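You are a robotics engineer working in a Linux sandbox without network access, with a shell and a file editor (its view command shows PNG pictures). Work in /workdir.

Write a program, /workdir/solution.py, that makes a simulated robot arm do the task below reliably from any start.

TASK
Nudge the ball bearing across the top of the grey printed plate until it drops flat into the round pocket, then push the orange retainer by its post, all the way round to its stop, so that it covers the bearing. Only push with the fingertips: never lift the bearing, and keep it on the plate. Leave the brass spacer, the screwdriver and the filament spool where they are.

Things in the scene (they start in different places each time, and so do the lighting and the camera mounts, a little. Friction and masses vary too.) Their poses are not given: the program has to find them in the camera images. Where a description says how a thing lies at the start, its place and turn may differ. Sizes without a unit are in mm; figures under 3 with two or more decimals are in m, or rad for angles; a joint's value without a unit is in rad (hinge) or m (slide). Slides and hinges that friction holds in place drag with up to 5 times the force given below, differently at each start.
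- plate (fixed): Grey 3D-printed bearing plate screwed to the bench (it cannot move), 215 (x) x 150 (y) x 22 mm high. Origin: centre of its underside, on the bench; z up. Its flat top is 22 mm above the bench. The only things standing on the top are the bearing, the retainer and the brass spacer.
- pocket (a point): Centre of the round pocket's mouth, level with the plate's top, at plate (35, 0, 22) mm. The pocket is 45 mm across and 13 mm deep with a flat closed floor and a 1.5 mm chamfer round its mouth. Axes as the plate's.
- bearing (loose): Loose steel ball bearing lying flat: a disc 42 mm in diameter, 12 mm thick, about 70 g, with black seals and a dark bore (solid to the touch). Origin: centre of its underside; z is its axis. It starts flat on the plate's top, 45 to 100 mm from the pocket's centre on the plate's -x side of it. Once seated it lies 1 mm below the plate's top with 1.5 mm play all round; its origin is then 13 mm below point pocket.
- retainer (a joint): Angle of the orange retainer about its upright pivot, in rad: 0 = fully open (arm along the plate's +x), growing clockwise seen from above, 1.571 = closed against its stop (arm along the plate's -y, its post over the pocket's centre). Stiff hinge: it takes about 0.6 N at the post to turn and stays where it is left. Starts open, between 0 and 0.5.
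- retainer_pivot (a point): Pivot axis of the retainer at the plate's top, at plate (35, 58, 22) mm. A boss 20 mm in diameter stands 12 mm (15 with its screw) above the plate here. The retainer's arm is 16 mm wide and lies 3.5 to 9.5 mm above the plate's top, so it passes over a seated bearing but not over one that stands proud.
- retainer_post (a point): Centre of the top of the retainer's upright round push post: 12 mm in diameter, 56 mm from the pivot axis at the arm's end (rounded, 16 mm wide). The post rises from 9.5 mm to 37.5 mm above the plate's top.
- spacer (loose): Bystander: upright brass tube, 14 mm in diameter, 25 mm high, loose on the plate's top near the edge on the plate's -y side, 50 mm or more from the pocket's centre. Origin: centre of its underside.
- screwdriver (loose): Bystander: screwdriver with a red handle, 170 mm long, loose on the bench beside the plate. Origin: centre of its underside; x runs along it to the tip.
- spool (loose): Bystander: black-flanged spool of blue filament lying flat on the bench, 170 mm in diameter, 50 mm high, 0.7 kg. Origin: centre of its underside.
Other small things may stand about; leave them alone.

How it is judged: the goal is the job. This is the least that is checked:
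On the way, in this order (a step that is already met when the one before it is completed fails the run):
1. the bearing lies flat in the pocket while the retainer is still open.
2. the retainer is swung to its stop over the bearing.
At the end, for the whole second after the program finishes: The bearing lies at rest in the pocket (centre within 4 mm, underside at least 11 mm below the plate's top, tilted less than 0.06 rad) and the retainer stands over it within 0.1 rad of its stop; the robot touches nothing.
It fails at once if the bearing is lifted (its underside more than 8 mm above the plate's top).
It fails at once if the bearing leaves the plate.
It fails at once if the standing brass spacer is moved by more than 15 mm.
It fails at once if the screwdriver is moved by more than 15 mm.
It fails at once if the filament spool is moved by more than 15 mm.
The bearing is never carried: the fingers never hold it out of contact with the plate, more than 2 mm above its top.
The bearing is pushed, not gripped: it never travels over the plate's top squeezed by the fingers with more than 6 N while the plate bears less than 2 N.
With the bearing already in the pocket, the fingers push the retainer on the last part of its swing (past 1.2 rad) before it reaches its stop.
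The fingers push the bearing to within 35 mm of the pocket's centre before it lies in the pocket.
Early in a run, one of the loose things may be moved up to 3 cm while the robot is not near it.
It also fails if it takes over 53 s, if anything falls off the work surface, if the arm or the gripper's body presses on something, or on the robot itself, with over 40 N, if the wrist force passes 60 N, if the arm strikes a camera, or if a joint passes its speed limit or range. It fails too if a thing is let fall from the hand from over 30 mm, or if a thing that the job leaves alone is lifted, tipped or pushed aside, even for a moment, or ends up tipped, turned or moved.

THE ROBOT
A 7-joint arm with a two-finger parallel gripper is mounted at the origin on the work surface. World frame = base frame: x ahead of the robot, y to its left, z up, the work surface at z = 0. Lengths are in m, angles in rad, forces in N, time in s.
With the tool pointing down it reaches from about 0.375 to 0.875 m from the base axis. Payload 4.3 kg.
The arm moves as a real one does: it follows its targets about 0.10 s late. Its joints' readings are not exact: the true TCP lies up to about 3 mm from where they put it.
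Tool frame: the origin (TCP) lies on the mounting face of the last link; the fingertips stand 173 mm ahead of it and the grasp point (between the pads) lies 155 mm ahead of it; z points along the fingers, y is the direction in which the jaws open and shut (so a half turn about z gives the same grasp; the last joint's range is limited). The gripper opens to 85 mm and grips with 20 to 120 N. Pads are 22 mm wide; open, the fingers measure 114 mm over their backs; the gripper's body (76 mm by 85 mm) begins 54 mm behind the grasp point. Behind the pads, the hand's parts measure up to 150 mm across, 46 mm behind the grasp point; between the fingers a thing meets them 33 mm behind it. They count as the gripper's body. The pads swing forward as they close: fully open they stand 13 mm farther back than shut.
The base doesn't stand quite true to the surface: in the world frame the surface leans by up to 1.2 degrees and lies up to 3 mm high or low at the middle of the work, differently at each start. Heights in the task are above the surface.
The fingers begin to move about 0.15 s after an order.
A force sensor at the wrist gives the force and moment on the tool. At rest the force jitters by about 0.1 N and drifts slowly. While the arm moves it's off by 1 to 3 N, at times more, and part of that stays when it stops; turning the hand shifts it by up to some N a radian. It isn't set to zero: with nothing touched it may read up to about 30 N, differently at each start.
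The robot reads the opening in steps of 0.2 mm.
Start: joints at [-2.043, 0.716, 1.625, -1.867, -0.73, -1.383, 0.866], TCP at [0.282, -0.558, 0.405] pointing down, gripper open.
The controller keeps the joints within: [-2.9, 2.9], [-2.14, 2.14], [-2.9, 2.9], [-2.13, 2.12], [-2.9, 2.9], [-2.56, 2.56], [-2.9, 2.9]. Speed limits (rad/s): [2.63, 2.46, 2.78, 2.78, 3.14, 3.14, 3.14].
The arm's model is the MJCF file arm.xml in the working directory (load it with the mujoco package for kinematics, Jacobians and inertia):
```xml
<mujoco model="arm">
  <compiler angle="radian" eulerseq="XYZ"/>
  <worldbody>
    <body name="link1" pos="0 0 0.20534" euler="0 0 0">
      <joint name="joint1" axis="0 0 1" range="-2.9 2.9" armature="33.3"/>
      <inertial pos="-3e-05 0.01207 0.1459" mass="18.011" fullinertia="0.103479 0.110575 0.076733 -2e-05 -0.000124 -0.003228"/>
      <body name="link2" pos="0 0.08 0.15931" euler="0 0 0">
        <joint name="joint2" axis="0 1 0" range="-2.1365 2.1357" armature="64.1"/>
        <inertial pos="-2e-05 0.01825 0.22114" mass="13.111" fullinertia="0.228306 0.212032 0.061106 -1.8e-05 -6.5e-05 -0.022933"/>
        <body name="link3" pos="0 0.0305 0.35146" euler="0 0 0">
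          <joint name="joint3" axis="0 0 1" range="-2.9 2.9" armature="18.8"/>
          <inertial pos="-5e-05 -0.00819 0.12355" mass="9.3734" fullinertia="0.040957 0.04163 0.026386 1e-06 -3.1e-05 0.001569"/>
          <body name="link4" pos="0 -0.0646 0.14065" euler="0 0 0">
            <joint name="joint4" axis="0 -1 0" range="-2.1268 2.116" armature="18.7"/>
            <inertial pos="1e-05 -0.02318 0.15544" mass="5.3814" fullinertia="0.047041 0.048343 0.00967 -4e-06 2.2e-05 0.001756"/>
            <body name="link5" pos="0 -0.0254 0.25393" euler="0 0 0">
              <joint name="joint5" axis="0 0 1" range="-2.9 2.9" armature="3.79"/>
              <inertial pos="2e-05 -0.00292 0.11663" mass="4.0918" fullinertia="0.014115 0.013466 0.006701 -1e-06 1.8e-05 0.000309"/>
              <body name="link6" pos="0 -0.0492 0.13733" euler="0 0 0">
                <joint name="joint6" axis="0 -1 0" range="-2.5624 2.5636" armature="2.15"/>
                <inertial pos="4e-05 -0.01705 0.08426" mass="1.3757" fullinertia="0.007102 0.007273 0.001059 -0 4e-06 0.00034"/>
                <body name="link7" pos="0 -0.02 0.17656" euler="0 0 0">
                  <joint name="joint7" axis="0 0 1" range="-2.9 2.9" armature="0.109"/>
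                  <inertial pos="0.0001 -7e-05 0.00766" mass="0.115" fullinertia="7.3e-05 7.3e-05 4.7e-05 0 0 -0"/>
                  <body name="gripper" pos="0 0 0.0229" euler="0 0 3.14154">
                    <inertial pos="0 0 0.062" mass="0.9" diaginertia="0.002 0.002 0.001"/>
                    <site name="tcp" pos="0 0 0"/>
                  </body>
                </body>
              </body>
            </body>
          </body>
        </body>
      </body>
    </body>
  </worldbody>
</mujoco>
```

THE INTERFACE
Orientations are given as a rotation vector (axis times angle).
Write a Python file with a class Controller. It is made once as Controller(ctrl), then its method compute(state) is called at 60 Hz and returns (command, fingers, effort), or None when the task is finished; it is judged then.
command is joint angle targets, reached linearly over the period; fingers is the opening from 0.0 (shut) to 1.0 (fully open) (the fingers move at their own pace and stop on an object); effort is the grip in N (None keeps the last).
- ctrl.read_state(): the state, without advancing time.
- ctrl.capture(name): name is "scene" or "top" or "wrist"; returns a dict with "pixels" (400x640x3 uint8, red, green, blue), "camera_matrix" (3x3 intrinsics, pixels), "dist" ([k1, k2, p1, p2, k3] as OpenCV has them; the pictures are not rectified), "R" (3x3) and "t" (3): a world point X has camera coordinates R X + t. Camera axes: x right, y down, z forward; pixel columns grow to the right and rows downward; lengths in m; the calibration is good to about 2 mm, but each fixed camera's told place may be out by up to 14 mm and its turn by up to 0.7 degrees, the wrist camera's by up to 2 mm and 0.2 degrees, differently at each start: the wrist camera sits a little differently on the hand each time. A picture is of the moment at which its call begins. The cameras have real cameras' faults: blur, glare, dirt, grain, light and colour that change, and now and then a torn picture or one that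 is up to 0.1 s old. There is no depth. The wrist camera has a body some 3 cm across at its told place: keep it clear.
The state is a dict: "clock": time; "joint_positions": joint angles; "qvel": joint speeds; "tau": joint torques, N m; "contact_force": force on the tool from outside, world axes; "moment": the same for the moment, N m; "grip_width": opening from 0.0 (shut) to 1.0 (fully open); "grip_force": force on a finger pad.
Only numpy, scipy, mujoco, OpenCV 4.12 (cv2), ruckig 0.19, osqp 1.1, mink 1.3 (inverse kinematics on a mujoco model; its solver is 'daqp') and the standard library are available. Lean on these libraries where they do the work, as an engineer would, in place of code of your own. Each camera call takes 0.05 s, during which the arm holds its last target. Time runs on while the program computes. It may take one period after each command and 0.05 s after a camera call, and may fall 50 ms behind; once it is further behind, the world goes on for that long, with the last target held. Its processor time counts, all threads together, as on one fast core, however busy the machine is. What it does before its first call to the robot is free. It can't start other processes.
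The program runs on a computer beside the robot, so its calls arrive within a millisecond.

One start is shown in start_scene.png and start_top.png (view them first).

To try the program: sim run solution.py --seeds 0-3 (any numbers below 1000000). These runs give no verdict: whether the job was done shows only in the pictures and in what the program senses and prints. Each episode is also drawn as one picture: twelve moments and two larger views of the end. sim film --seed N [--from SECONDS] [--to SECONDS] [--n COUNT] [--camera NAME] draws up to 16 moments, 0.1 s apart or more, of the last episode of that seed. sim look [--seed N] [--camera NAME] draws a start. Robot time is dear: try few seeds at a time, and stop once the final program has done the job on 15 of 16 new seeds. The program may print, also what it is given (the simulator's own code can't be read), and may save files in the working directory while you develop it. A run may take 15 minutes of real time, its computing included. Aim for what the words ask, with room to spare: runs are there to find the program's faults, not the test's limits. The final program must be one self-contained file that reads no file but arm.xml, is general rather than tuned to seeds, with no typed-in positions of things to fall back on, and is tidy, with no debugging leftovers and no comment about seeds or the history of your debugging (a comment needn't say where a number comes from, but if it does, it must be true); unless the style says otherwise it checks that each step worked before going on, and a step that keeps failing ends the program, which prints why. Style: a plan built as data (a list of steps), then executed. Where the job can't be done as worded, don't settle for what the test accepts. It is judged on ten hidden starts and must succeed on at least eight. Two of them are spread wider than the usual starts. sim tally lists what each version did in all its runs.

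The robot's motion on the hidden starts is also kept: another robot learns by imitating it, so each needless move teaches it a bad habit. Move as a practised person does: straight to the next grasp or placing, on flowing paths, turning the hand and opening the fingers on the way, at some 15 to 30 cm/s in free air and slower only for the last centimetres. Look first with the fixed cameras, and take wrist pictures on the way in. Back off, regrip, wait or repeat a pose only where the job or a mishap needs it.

View /workdir/start_scene.png

View /workdir/start_top.png

```bash
cd /workdir; ls -la; sim --help; nproc; python3 -V; python3 -c "import matplotlib, PIL"
```

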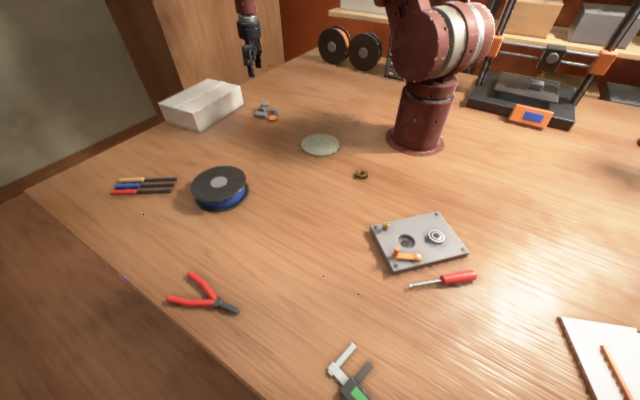

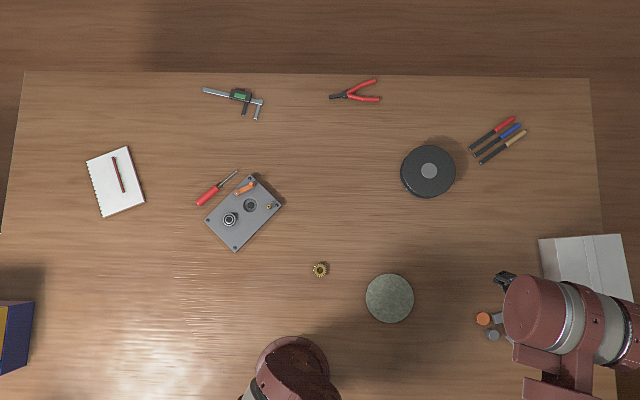

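```text
total 700
drwxr-xr-x  3 agent agent   4096 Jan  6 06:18 .
drwxr-xr-x 23 root  root    4096 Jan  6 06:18 ..
-rw-r--r--  1 agent agent   2425 Jan  1  1970 arm.xml
drwxr-xr-x  2 agent agent   4096 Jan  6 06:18 pics
-rw-r--r--  1 agent agent 296236 Jan  1  1970 start_scene.png
-rw-r--r--  1 agent agent 397811 Jan  1  1970 start_top.png
usage: sim [-h] {run,look,film,tally} ...

positional arguments:
  {run,look,film,tally}

options:
  -h, --help            show this help message and exit
4
Python 3.13.15
Traceback (most recent call last):
  File "<string>", line 1, in <module>
    import matplotlib, PIL
ModuleNotFoundError: No module named 'matplotlib'
```

```bash
cd /workdir; sim run -h; sim look -h; sim film -h; sim tally -h; ls pics; for s in 0 1 ; do sim look --seed $s --camera wrist; done
```

```text
usage: sim run [-h] [--seeds SEEDS] [--film] program

positional arguments:
  program

options:
  -h, --help     show this help message and exit
  --seeds SEEDS
  --film
usage: sim look [-h] [--seed SEED] [--camera CAMERA]

options:
  -h, --help       show this help message and exit
  --seed SEED
  --camera CAMERA
usage: sim film [-h] [--seed SEED] [--from START] [--to STOP] [--n N]
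                [--camera CAMERA]

options:
  -h, --help       show this help message and exit
  --seed SEED
  --from START
  --to STOP
  --n N
  --camera CAMERA
usage: sim tally [-h] [program]

positional arguments:
  program

options:
  -h, --help  show this help message and exit
picture: /workdir/pics/look_1.png
picture: /workdir/pics/look_2.png
```

```bash
cd /workdir; mkdir -p dev; cat > dev/probe0.py <<'E'
import numpy as np, pickle, time, os
class Controller:
    def __init__(s, ctrl):
        s.c=ctrl
        d={n:ctrl.capture(n) for n in ("top","scene","wrist")}
        d['state']=ctrl.read_state()
        print(d['state'])
        for n in ("top","scene","wrist"): print(n,{k:v for k,v in d[n].items() if k!='pixels'})
        pickle.dump(d,open('/workdir/dev/p0_%d.pkl'%(time.time()*1000),'wb'))
    def compute(s,st): return None
E
sim run dev/probe0.py --seeds 0-7 | cut -c1-400 | head -90; ls dev pics
```

View /workdir/pics/look_1.png

```text
seed 0: ran (1.45 s)
  peaks (forces smoothed over 0.04 s; joint_speed as a share of its limit): {'wrist_N': 0.05, 'joint_speed': 0.0}
  printed:
    {'clock': 0.15, 'joint_positions': array([-2.04340027,  0.71621137,  1.62431829, -1.86708262, -0.72986209,
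           -1.38329656,  0.86590375]), 'qvel': array([-0.00162593,  0.00040033,  0.00042596, -0.00031208,  0.0021406 ,
            0.00214295, -0.00101394]), 'tau': array([-2.03403458e-01, -1.18278297e+02,  2.07193463e+01,  2.40438172e+01,
           -1.70500567e+00,  2.57547066e-02, -6.45806812e-03]), 'contact_force': array([  5.34345953,  10.48585696, -17.43784041]), 'moment': array([ 0.32353775, -0.02682286,  0.08609424]), 'grip_force': 0.0, 'grip_width': 0.9994379391100702}
    top {'camera_matrix': array([[366.73,   0.  , 320.78],
           [  0.  , 366.79, 191.74],
           [  0.  ,   0.  ,   1.  ]]), 'dist': array([-3.283e-02,  3.659e-02, -2.300e-04,  3.000e-05, -1.260e-02]), 'R': array([[-0.01300095, -0.99986656, -0.00989173],
           [-0.98726214,  0.0144046 , -0.15844864],
           [ 0.15856999,  0.00770575, -0.98731767]]), 't': array([-0.09123512,  0.57563536,  1.12172663])}
    scene {'camera_matrix': array([[275.22222222,   0.        , 319.5       ],
           [  0.        , 275.22222222, 199.5       ],
           [  0.        ,   0.        ,   1.        ]]), 'dist': array([-0.0033,  0.0014,  0.    ,  0.    ,  0.    ]), 'R': array([[-0.56199635,  0.826811  ,  0.02331684],
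           [ 0.60746152,  0.43170543, -0.66679901],
           [-0.56138276, -0.36057453, -0.74487274]]), 't': array([ 0.37735076, -0.25396043,  1.11593521])}
    wrist {'camera_matrix': array([[363.64444444,   0.        , 319.5       ],
           [  0.        , 364.72222222, 199.5       ],
           [  0.        ,   0.        ,   1.        ]]), 'dist': array([-0.07777,  0.055  ,  0.     ,  0.     ,  0.     ]), 'R': array([[-0.89170602, -0.45261371, -0.00109911],
           [-0.4334005 ,  0.8531485 ,  0.29034745],
           [-0.13047753,  0.25938093, -0.95692066]]), 't': array([-0.00688915,  0.55952906,  0.56003183])}
seed 1: ran (1.45 s)
  peaks (forces smoothed over 0.04 s; joint_speed as a share of its limit): {'wrist_N': 0.03, 'joint_speed': 0.0}
  printed:
    {'clock': 0.15, 'joint_positions': array([-2.04341884,  0.71622244,  1.62430885, -1.86707899, -0.72986746,
           -1.38330457,  0.8659001 ]), 'qvel': array([-0.00036019, -0.00155278, -0.00103688,  0.00143233, -0.00114784,
            0.00053479,  0.00108401]), 'tau': array([ 1.85738435e+00, -1.20282053e+02,  2.12709518e+01,  3.00784864e+01,
           -1.64894688e+00,  7.35180663e-02, -1.12062690e-03]), 'contact_force': array([ 1.6714415 , -9.86794973, -4.47366101]), 'moment': array([ 0.01818058,  0.01131733, -0.01694876]), 'grip_force': 0.0, 'grip_width': 0.9994379391100702}
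    top {'camera_matrix': array([[366.73,   0.  , 320.78],
           [  0.  , 366.79, 191.74],
           [  0.  ,   0.  ,   1.  ]]), 'dist': array([-3.283e-02,  3.659e-02, -2.300e-04,  3.000e-05, -1.260e-02]), 'R': array([[-0.01977777, -0.99977296, -0.00792851],
           [-0.98821144,  0.02075194, -0.15168224],
           [ 0.15181234,  0.00483511, -0.98839751]]), 't': array([-0.06272365,  0.56263814,  1.14131634])}
    scene {'camera_matrix': array([[275.22222222,   0.        , 319.5       ],
           [  0.        , 275.22222222, 199.5       ],
           [  0.        ,   0.        ,   1.        ]]), 'dist': array([-0.0033,  0.0014,  0.    ,  0.    ,  0.    ]), 'R': array([[-0.52019936,  0.85388714,  0.0164125 ],
           [ 0.61200067,  0.38610523, -0.69020137],
           [-0.59569103, -0.34899785, -0.7234312 ]]), 't': array([ 0.35373731, -0.28061589,  1.09613603])}
    wrist {'camera_matrix': array([[363.64444444,   0.        , 319.5       ],
           [  0.        , 364.72222222, 199.5       ],
           [  0.        ,   0.        ,   1.        ]]), 'dist': array([-0.07777,  0.055  ,  0.     ,  0.     ,  0.     ]), 'R': array([[-0.89171781, -0.45259047, -0.00110407],
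           [-0.43337846,  0.853157  ,  0.29035538],
           [-0.13047014,  0.25939355, -0.95691825]]), 't': array([-0.00688661,  0.55952621,  0.56003307])}
seed 2: ran (1.45 s)
  peaks (forces smoothed over 0.04 s; joint_speed as a share of its limit): {'wrist_N': 0.04, 'joint_speed': 0.0}
  printed:
    {'clock': 0.15, 'joint_positions': array([-2.04339231,  0.71621303,  1.62431745, -1.8670853 , -0.72986186,
           -1.38329903,  0.86589859]), 'qvel': array([ 1.04705692e-03, -4.59433946e-05,  1.44668117e-03, -1.79566963e-04,
           -9.44701558e-04, -4.78824177e-04, -1.77579244e-04]), 'tau': array([-6.52131940e-01, -1.17800490e+02,  2.05874109e+01,  3.04958887e+01,
           -1.71274033e+00,  1.32812494e-02,  5.39455207e-03]), 'contact_force': array([ -0.47721263,  -3.75699145, -14.87249527]), 'moment': array([ 0.11856656, -0.22215641,  0.05298719]), 'grip_force': 0.0, 'grip_width': 0.9994379391100702}
    top {'camera_matrix': array([[366.73,   0.  , 320.78],
           [  0.  , 366.79, 191.74],
           [  0.  ,   0.  ,   1.  ]]), 'dist': array([-3.283e-02,  3.659e-02, -2.300e-04,  3.000e-05, -1.260e-02]), 'R': array([[ 0.01306828, -0.99984825,  0.01151965],
           [-0.98529849, -0.01483901, -0.17019606],
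           [ 0.17034117, -0.00912613, -0.98534288]]), 't': array([-0.10406581,  0.57695188,  1.14041995])}
    scene {'camera_matrix': array([[275.22222222,   0.        , 319.5       ],
           [  0.        , 275.22222222, 199.5       ],
           [  0.        ,   0.        ,   1.        ]]), 'dist': array([-0.0033,  0.0014,  0.    ,  0.    ,  0.    ]), 'R': array([[-0.56460804,  0.82535772, -0.00154534],
           [ 0.60849501,  0.41499087, -0.67639959],
           [-0.55763032, -0.38284098, -0.73653324]]), 't': array([ 0.39531   , -0.27408239,  1.10670295])}
    wrist {'camera_matrix': array([[363.64444444,   0.        , 319.5       ],
           [  0.        , 364.72222222, 199.5       ],
           [  0.        ,   0.        ,   1.        ]]), 'dist': array([-0.07777,  0.055  ,  0.     ,  0.     ,  0.     ]), 'R': array([[-0.89170299, -0.45261969, -0.00109786],
           [-0.43340617,  0.85314632,  0.29034539],
           [-0.13047941,  0.25937767, -0.95692129]]), 't': array([-0.00689078,  0.55952739,  0.5600345 ])}
seed 3: ran (1.45 s)
  peaks (forces smoothed over 0.04 s; joint_speed as a share of its limit): {'wrist_N': 0.02, 'joint_speed': 0.0}
  printed:
    {'clock': 0.15, 'joint_positions': array([-2.04337796,  0.71621403,  1.6243211 , -1.86708267, -0.72986014,
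           -1.38330061,  0.86589771]), 'qvel': array([ 7.41598691e-04,  4.59962186e-06,  1.93055026e-03, -7.46583283e-04,
           -8.80656644e-04,  2.98065799e-04,  2.14583986e-04]), 'tau': array([-2.26599516e+00, -8.65333325e+01,  2.03517127e+01,  2.38962194e+01,
           -1.70100007e+00, -4.31764330e-02, -5.03334195e-03]), 'contact_force': array([ 4.93571099, -0.08729689,  0.28202918]), 'moment': array([ 0.02082914, -0.04780795,  0.03104546]), 'grip_force': 0.0, 'grip_width': 0.9994379391100702}
    top {'camera_matrix': array([[366.73,   0.  , 320.78],
           [  0.  , 366.79, 191.74],
           [  0.  ,   0.  ,   1.  ]]), 'dist': array([-3.283e-02,  3.659e-02, -2.300e-04,  3.000e-05, -1.260e-02]), 'R': array([[ 0.02362787, -0.9996899 , -0.00786344],
           [-0.9879434 , -0.02214501, -0.15322346],
           [ 0.15300181,  0.01138898, -0.98816028]]), 't': array([-0.09051554,  0.54783602,  1.14784937])}
    scene {'camera_matrix': array([[275.22222222,   0.        , 319.5       ],
           [  0.        , 275.22222222, 199.5       ],
           [  0.        ,   0.        ,   1.        ]]), 'dist': array([-0.0033,  0.0014,  0.    ,  0.    ,  0.    ]), 'R': array([[-0.55278701,  0.83319035, -0.01484496],
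           [ 0.62807729,  0.40486305, -0.66453354],
           [-0.54767275, -0.37666929, -0.74711097]]), 't': array([ 0.39264528, -0.28712768,  1.09779947])}
    wrist {'camera_matrix': array([[363.64444444,   0.        , 319.5       ],
           [  0.        , 364.72222222, 199.5       ],
           [  0.        ,   0.        ,   1.        ]]), 'dist': array([-0.07777,  0.055  ,  0.     ,  0.     ,  0.     ]), 'R': array([[-0.89169593, -0.45263357, -0.00110335],
           [-0.43342158,  0.85314023,  0.29034029],
           [-0.13047645,  0.25937347, -0.95692283]]), 't': array([-0.00688677,  0.5595332 ,  0.56003145])}
seed 4: ran (1.45 s)
  peaks (forces smoothed over 0.04 s; joint_speed as a share of its limit): {'wrist_N': 0.03, 'joint_speed': 0.0}
dev:
p0_1799216366758.pkl
p0_1799216366903.pkl
p0_1799216369377.pkl
p0_1799216369407.pkl
p0_1799216379665.pkl
p0_1799216380269.pkl
p0_1799216382403.pkl
p0_1799216382772.pkl
probe0.py

pics:
look_1.png
look_2.png
```

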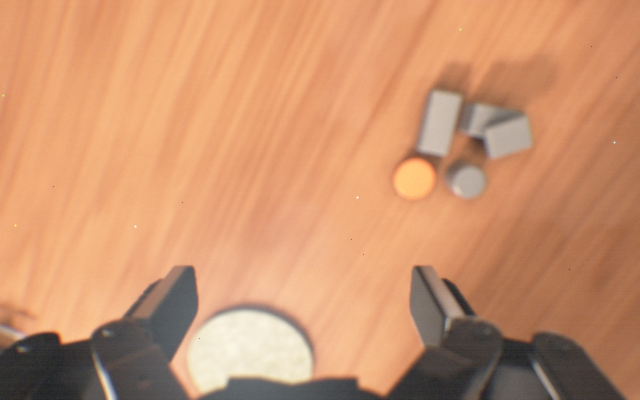

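```bash
cd /workdir; cat > dev/v0.py <<'E'
import pickle,glob,cv2,numpy as np,mujoco
fs=sorted(glob.glob('dev/p0_*.pkl'))
D=[pickle.load(open(f,'rb')) for f in fs]
for n in('top','scene'):
    im=[d[n]['pixels'][...,::-1] for d in D]
    cv2.imwrite(f'dev/{n}.png',np.vstack([np.hstack(im[i:i+2]) for i in range(0,8,2)]))
m=mujoco.MjModel.from_xml_path('arm.xml');dd=mujoco.MjData(m)
np.set_printoptions(precision=4,suppress=True)
for d in D[:3]:
    dd.qpos[:]=d['state']['joint_positions'];mujoco.mj_kinematics(m,dd)
    p=dd.site_xpos[0];R=dd.site_xmat[0].reshape(3,3)
    w=d['wrist'];c=-w['R'].T@w['t']
    print(p,R,R.T@(c-p),R.T@w['R'].T,sep='\n')
    for n in('top','scene'):print(-d[n]['R'].T@d[n]['t'])
E
python3 dev/v0.py
```

View /workdir/dev/top.png

View /workdir/dev/scene.png

```text
[ 0.2823 -0.5575  0.4043]
[[ 0.4518 -0.8921 -0.0001]
 [-0.8921 -0.4518  0.0008]
 [-0.0007 -0.0003 -1.    ]]
[0.0731 0.0066 0.0308]
[[ 0.0009 -0.9571 -0.2897]
 [ 1.      0.0011 -0.0005]
 [ 0.0008 -0.2897  0.9571]]
[ 0.3815 -0.0799  1.2129]
[1.0087 0.1888 0.5935]
[ 0.2823 -0.5575  0.4043]
[[ 0.4518 -0.8921 -0.0001]
 [-0.8921 -0.4518  0.0008]
 [-0.0007 -0.0003 -1.    ]]
[0.0731 0.0066 0.0308]
[[ 0.0009 -0.9571 -0.2897]
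 [ 1.      0.0011 -0.0005]
 [ 0.0008 -0.2897  0.9571]]
[ 0.3892 -0.1082  1.1978]
[0.9928 0.2    0.6531]
[ 0.2823 -0.5575  0.4043]
[[ 0.4518 -0.8921 -0.0001]
 [-0.8921 -0.4518  0.0008]
 [-0.0007 -0.0003 -1.    ]]
[0.0731 0.0066 0.0308]
[[ 0.0009 -0.9571 -0.2897]
 [ 1.      0.0011 -0.0005]
 [ 0.0008 -0.2897  0.9571]]
[ 0.3756 -0.0851  1.2231]
[1.0071 0.2112 0.6303]
```

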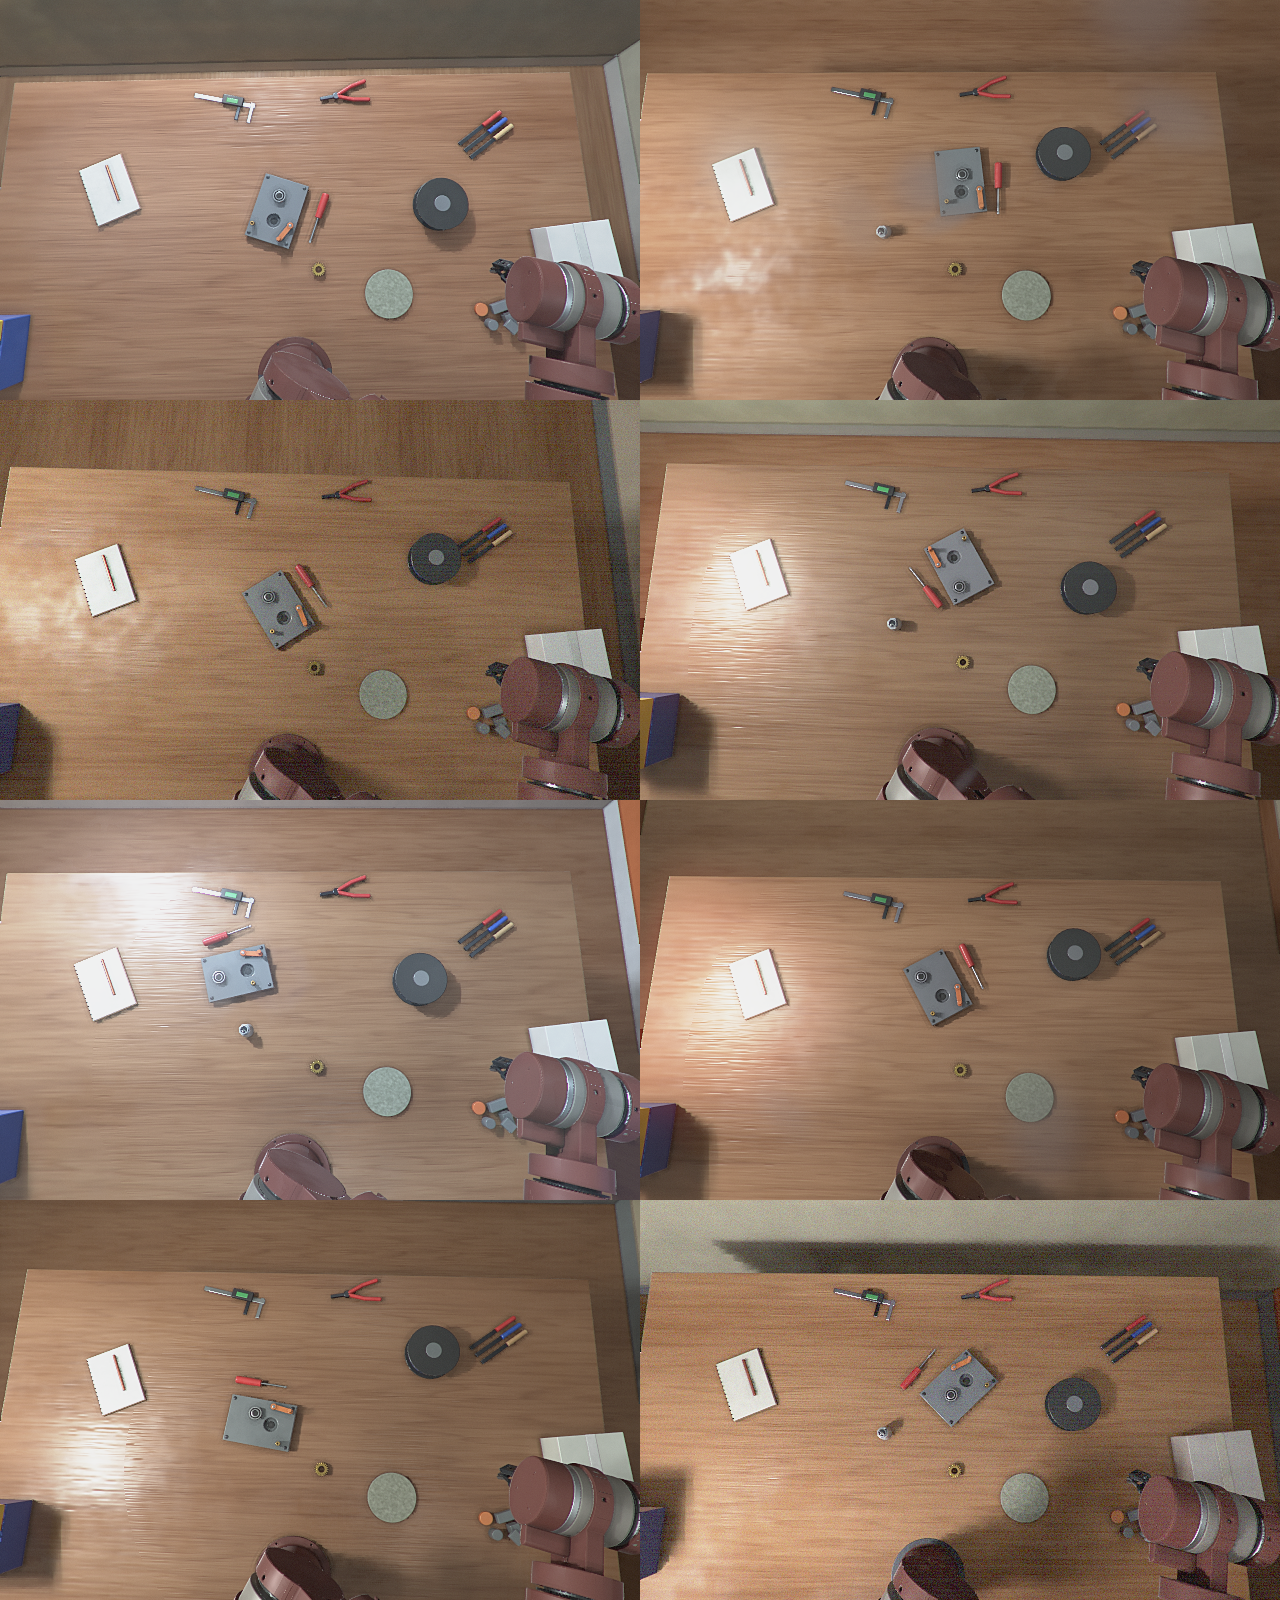

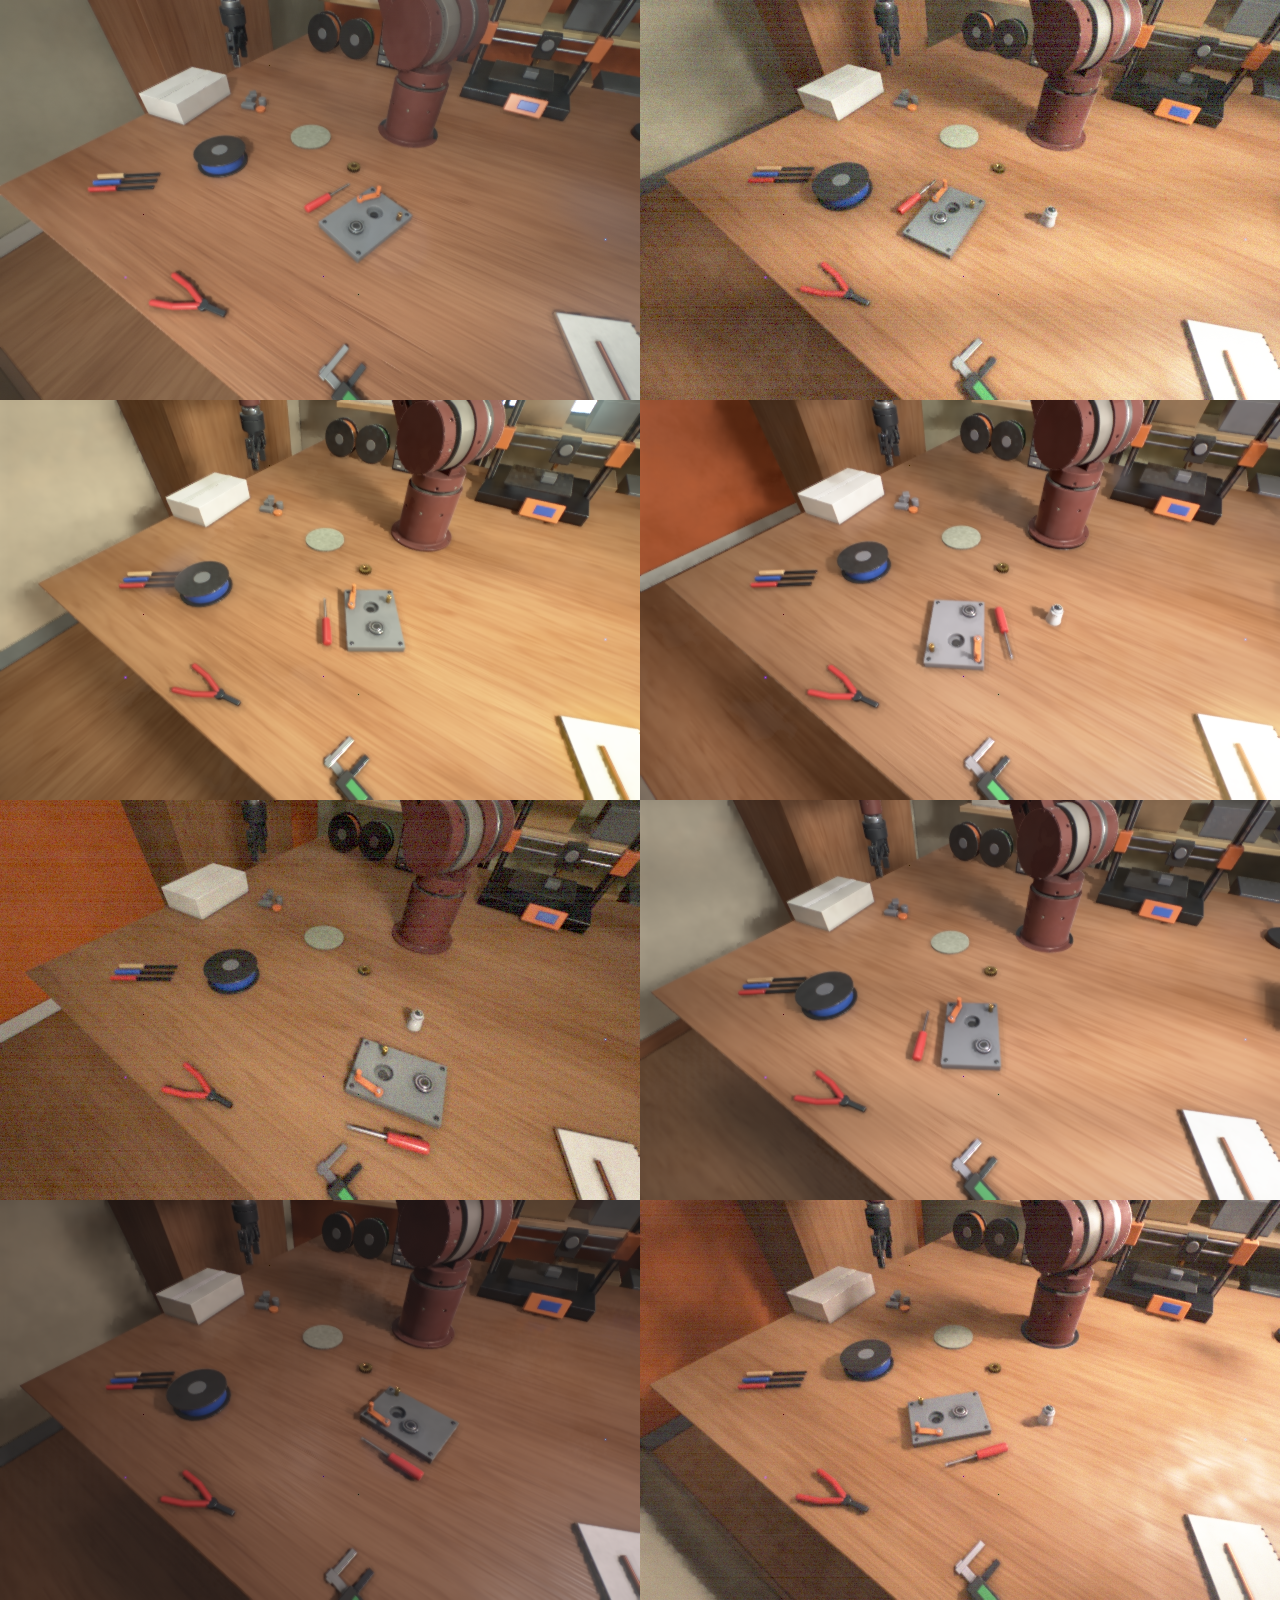

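```bash
cd /workdir; cat > dev/coarse.py <<'E'
import numpy as np, cv2, math
cv2.setNumThreads(1)
def project(shot,X):
    P=X@shot['R'].T+shot['t']; z=np.maximum(P[...,2],1e-3)
    x,y=P[...,0]/z,P[...,1]/z
    k1,k2,p1,p2,k3=shot['dist']; r2=np.minimum(x*x+y*y,2.0)
    g=1+r2*(k1+r2*(k2+r2*k3)); K=shot['camera_matrix']
    return np.stack([K[0,0]*(x*g+2*p1*x*y+p2*(r2+2*x*x))+K[0,2],K[1,1]*(y*g+p1*(r2+2*y*y)+2*p2*x*y)+K[1,2]],-1)
def bird(shot,xs,ys,z):
    X=np.stack(np.broadcast_arrays(xs[None,:],ys[:,None],z),-1)
    uv=project(shot,X).astype(np.float32)
    return cv2.remap(cv2.GaussianBlur(shot['pixels'],(3,3),0),uv,None,cv2.INTER_LINEAR,borderMode=cv2.BORDER_REPLICATE).astype(np.float32)
def coarse(shot):
    s=.005; xs=np.arange(.1,1.05,s); ys=np.arange(-.7,.7,s)
    im=bird(shot,xs,ys,.022)+8
    warm=np.log(im[...,0]/im[...,2])
    wood=np.median(warm)
    g=np.clip(1-warm/wood,0,.8)
    u=np.arange(-30,31)*s; U,V=np.meshgrid(u,u)
    best=[]
    for a in np.radians(np.arange(0,180,5)):
        x=U*np.cos(a)+V*np.sin(a); y=-U*np.sin(a)+V*np.cos(a)
        d=np.maximum(abs(x)-.1075,abs(y)-.075)
        i=(d<0)&(d>-.025); o=(d>0)&(d<.022)
        r=cv2.filter2D(g,-1,(i/i.sum()-o/o.sum()).astype(np.float32))
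        _,v,_,l=cv2.minMaxLoc(r); best.append((v,xs[l[0]],ys[l[1]],a))
    v,x,y,a=max(best)
    out=[]
    for b in (a,a-np.pi):
        R=np.array([[np.cos(b),-np.sin(b),0],[np.sin(b),np.cos(b),0],[0,0,1]])
        P=np.stack(np.meshgrid(np.arange(.03,.09,.003),np.arange(.035,.062,.003),[.031]),-1).reshape(-1,3)
        uv=project(shot,P@R.T+[x,y,0]).round().astype(int); c=shot['pixels'][uv[:,1],uv[:,0]].astype(float)
        out.append(((c[:,0]-c[:,2]).mean(),b))
    return v,x,y,max(out)[1]
if __name__=='__main__':
    import pickle,glob,time
    for f in sorted(glob.glob('dev/p0_*.pkl')):
        d=pickle.load(open(f,'rb'));t=time.time()
        print(np.round(coarse(d['top']),3),np.round(coarse(d['scene']),3),time.time()-t)
E
python3 dev/coarse.py
cat > dev/k.py <<'E'
import mujoco,numpy as np
from scipy.optimize import least_squares
from scipy.spatial.transform import Rotation as Ro
np.set_printoptions(precision=2,suppress=True)
m=mujoco.MjModel.from_xml_path('arm.xml');d=mujoco.MjData(m)
q0=np.array([-2.043, 0.716, 1.625, -1.867, -0.73, -1.383, 0.866])
def fk(q):
    d.qpos[:]=q;mujoco.mj_kinematics(m,d);return d.site_xpos[0].copy(),d.site_xmat[0].reshape(3,3).copy()
for r in(.38,.52,.7):
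  q=q0.copy();q[0]+=1.1
  for q3 in np.arange(2,-1.7,-.4):
    def f(q):
        p,R=fk(q);return np.r_[p-[r,0,.2],R[:2,2],q[2]-q3,q[6]]
    s=least_squares(f,q);q=s.x;p,R=fk(q)
    print(r,q,'yaw',round(np.degrees(np.arctan2(R[1,0],R[0,0]))),'elbow',d.xpos[4],round(s.cost,5))
E
python3 dev/k.py
```

```text
[0.593 0.505 0.07  2.793] [0.53  0.535 0.055 2.88 ] 0.4771561622619629
[ 0.487  0.615 -0.1   -3.054] [ 0.572  0.595 -0.095 -3.142] 0.39168286323547363
[ 0.598  0.525  0.045 -2.531] [ 0.608  0.52   0.055 -2.531] 0.3861241340637207
[ 0.615  0.64  -0.07   0.524] [ 0.587  0.65  -0.05   0.524] 0.32295823097229004
[ 0.375  0.58  -0.435 -2.356] [ 0.533  0.635  0.175 -1.309] 0.32402753829956055
[ 0.671  0.585  0.    -2.618] [ 0.525  0.595  0.005 -2.618] 0.38140249252319336
[ 0.613  0.465  0.12  -1.745] [ 0.517  0.46   0.13  -1.658] 0.4291090965270996
[ 0.664  0.59  -0.095 -0.785] [ 0.596  0.605 -0.09  -0.785] 0.3523094654083252
0.38 [-1.16  1.15  2.   -2.75 -1.02 -1.34  0.  ] yaw 93 elbow [ 0.32 -0.38  0.51] 0.0
0.38 [-1.04  0.78  1.6  -2.73 -1.16 -0.87 -0.  ] yaw 89 elbow [ 0.29 -0.28  0.67] 0.0
0.38 [-0.85  0.59  1.2  -2.69 -1.23 -0.59 -0.  ] yaw 83 elbow [ 0.28 -0.19  0.74] 0.0
0.38 [-0.59  0.51  0.8  -2.62 -1.19 -0.39  0.  ] yaw 75 elbow [ 0.27 -0.1   0.77] 0.0
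0.38 [-0.25  0.5   0.4  -2.51 -0.86 -0.25  0.  ] yaw 55 elbow [ 0.26 -0.01  0.78] 0.0
0.38 [ 0.13  0.58  0.   -2.28  0.   -0.28 -0.  ] yaw 7 elbow [0.26 0.08 0.78] 0.0
0.38 [ 0.4   0.73 -0.4  -2.09  0.66 -0.44 -0.  ] yaw -30 elbow [0.27 0.17 0.75] 0.0
0.38 [ 0.6   0.98 -0.8  -1.98  1.12 -0.72  0.  ] yaw -53 elbow [0.28 0.27 0.68] 0.0
0.38 [ 0.7   1.34 -1.2  -1.93  1.47 -1.15 -0.  ] yaw -67 elbow [0.3  0.37 0.54] 0.0
0.38 [ 0.65  1.75 -1.6  -1.93  1.73 -1.66  0.  ] yaw -73 elbow [0.33 0.39 0.34] 0.0
0.52 [-1.05  1.56  2.   -2.36 -1.25 -1.86 -0.  ] yaw 78 elbow [ 0.37 -0.36  0.31] 0.0
0.52 [-1.    1.06  1.6  -2.35 -1.17 -1.24  0.  ] yaw 74 elbow [ 0.34 -0.33  0.55] 0.0
0.52 [-0.8   0.77  1.2  -2.3  -1.05 -0.84 -0.  ] yaw 65 elbow [ 0.33 -0.22  0.68] 0.0
0.52 [-0.53  0.65  0.8  -2.21 -0.84 -0.62  0.  ] yaw 52 elbow [ 0.32 -0.11  0.73] 0.0
0.52 [-0.21  0.64  0.4  -2.08 -0.49 -0.52 -0.  ] yaw 31 elbow [ 0.32 -0.02  0.75] 0.0
0.52 [ 0.09  0.71  0.   -1.9  -0.   -0.53 -0.  ] yaw 5 elbow [0.32 0.08 0.74] 0.0
0.52 [ 0.35  0.86 -0.4  -1.74  0.51 -0.65  0.  ] yaw -20 elbow [0.32 0.17 0.7 ] 0.0
0.52 [ 0.52  1.09 -0.8  -1.62  0.97 -0.88  0.  ] yaw -39 elbow [0.33 0.26 0.63] 0.0
0.52 [ 0.6   1.39 -1.2  -1.56  1.37 -1.21  0.  ] yaw -51 elbow [0.34 0.34 0.51] 0.0
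0.52 [ 0.57  1.7  -1.6  -1.55  1.7  -1.6   0.  ] yaw -56 elbow [0.36 0.36 0.36] 0.0
0.7 [-0.81  1.67  2.   -1.79 -1.58 -2.01 -0.  ] yaw 54 elbow [ 0.43 -0.26  0.26] 0.0
0.7 [-0.82  1.29  1.6  -1.79 -1.3  -1.54 -0.  ] yaw 56 elbow [ 0.42 -0.28  0.44] 0.0
0.7 [-0.67  1.02  1.2  -1.74 -1.04 -1.17 -0.  ] yaw 49 elbow [ 0.41 -0.21  0.57] 0.0
0.7 [-0.43  0.89  0.8  -1.64 -0.75 -0.95  0.  ] yaw 37 elbow [ 0.4  -0.11  0.64] 0.0
0.7 [-0.17  0.87  0.4  -1.49 -0.4  -0.86  0.  ] yaw 21 elbow [ 0.4  -0.02  0.66] 0.0
0.7 [ 0.07  0.95  0.   -1.33  0.   -0.87  0.  ] yaw 4 elbow [0.4  0.07 0.65] 0.0
0.7 [ 0.25  1.09 -0.4  -1.17  0.43 -0.96  0.  ] yaw -11 elbow [0.4  0.16 0.61] 0.0
0.7 [ 0.36  1.27 -0.8  -1.06  0.87 -1.12  0.  ] yaw -24 elbow [0.4  0.22 0.55] 0.0
0.7 [ 0.4   1.47 -1.2  -1.    1.28 -1.32 -0.  ] yaw -32 elbow [0.41 0.27 0.47] 0.0
0.7 [ 0.37  1.66 -1.6  -1.    1.66 -1.55  0.  ] yaw -36 elbow [0.42 0.28 0.38] 0.0
```

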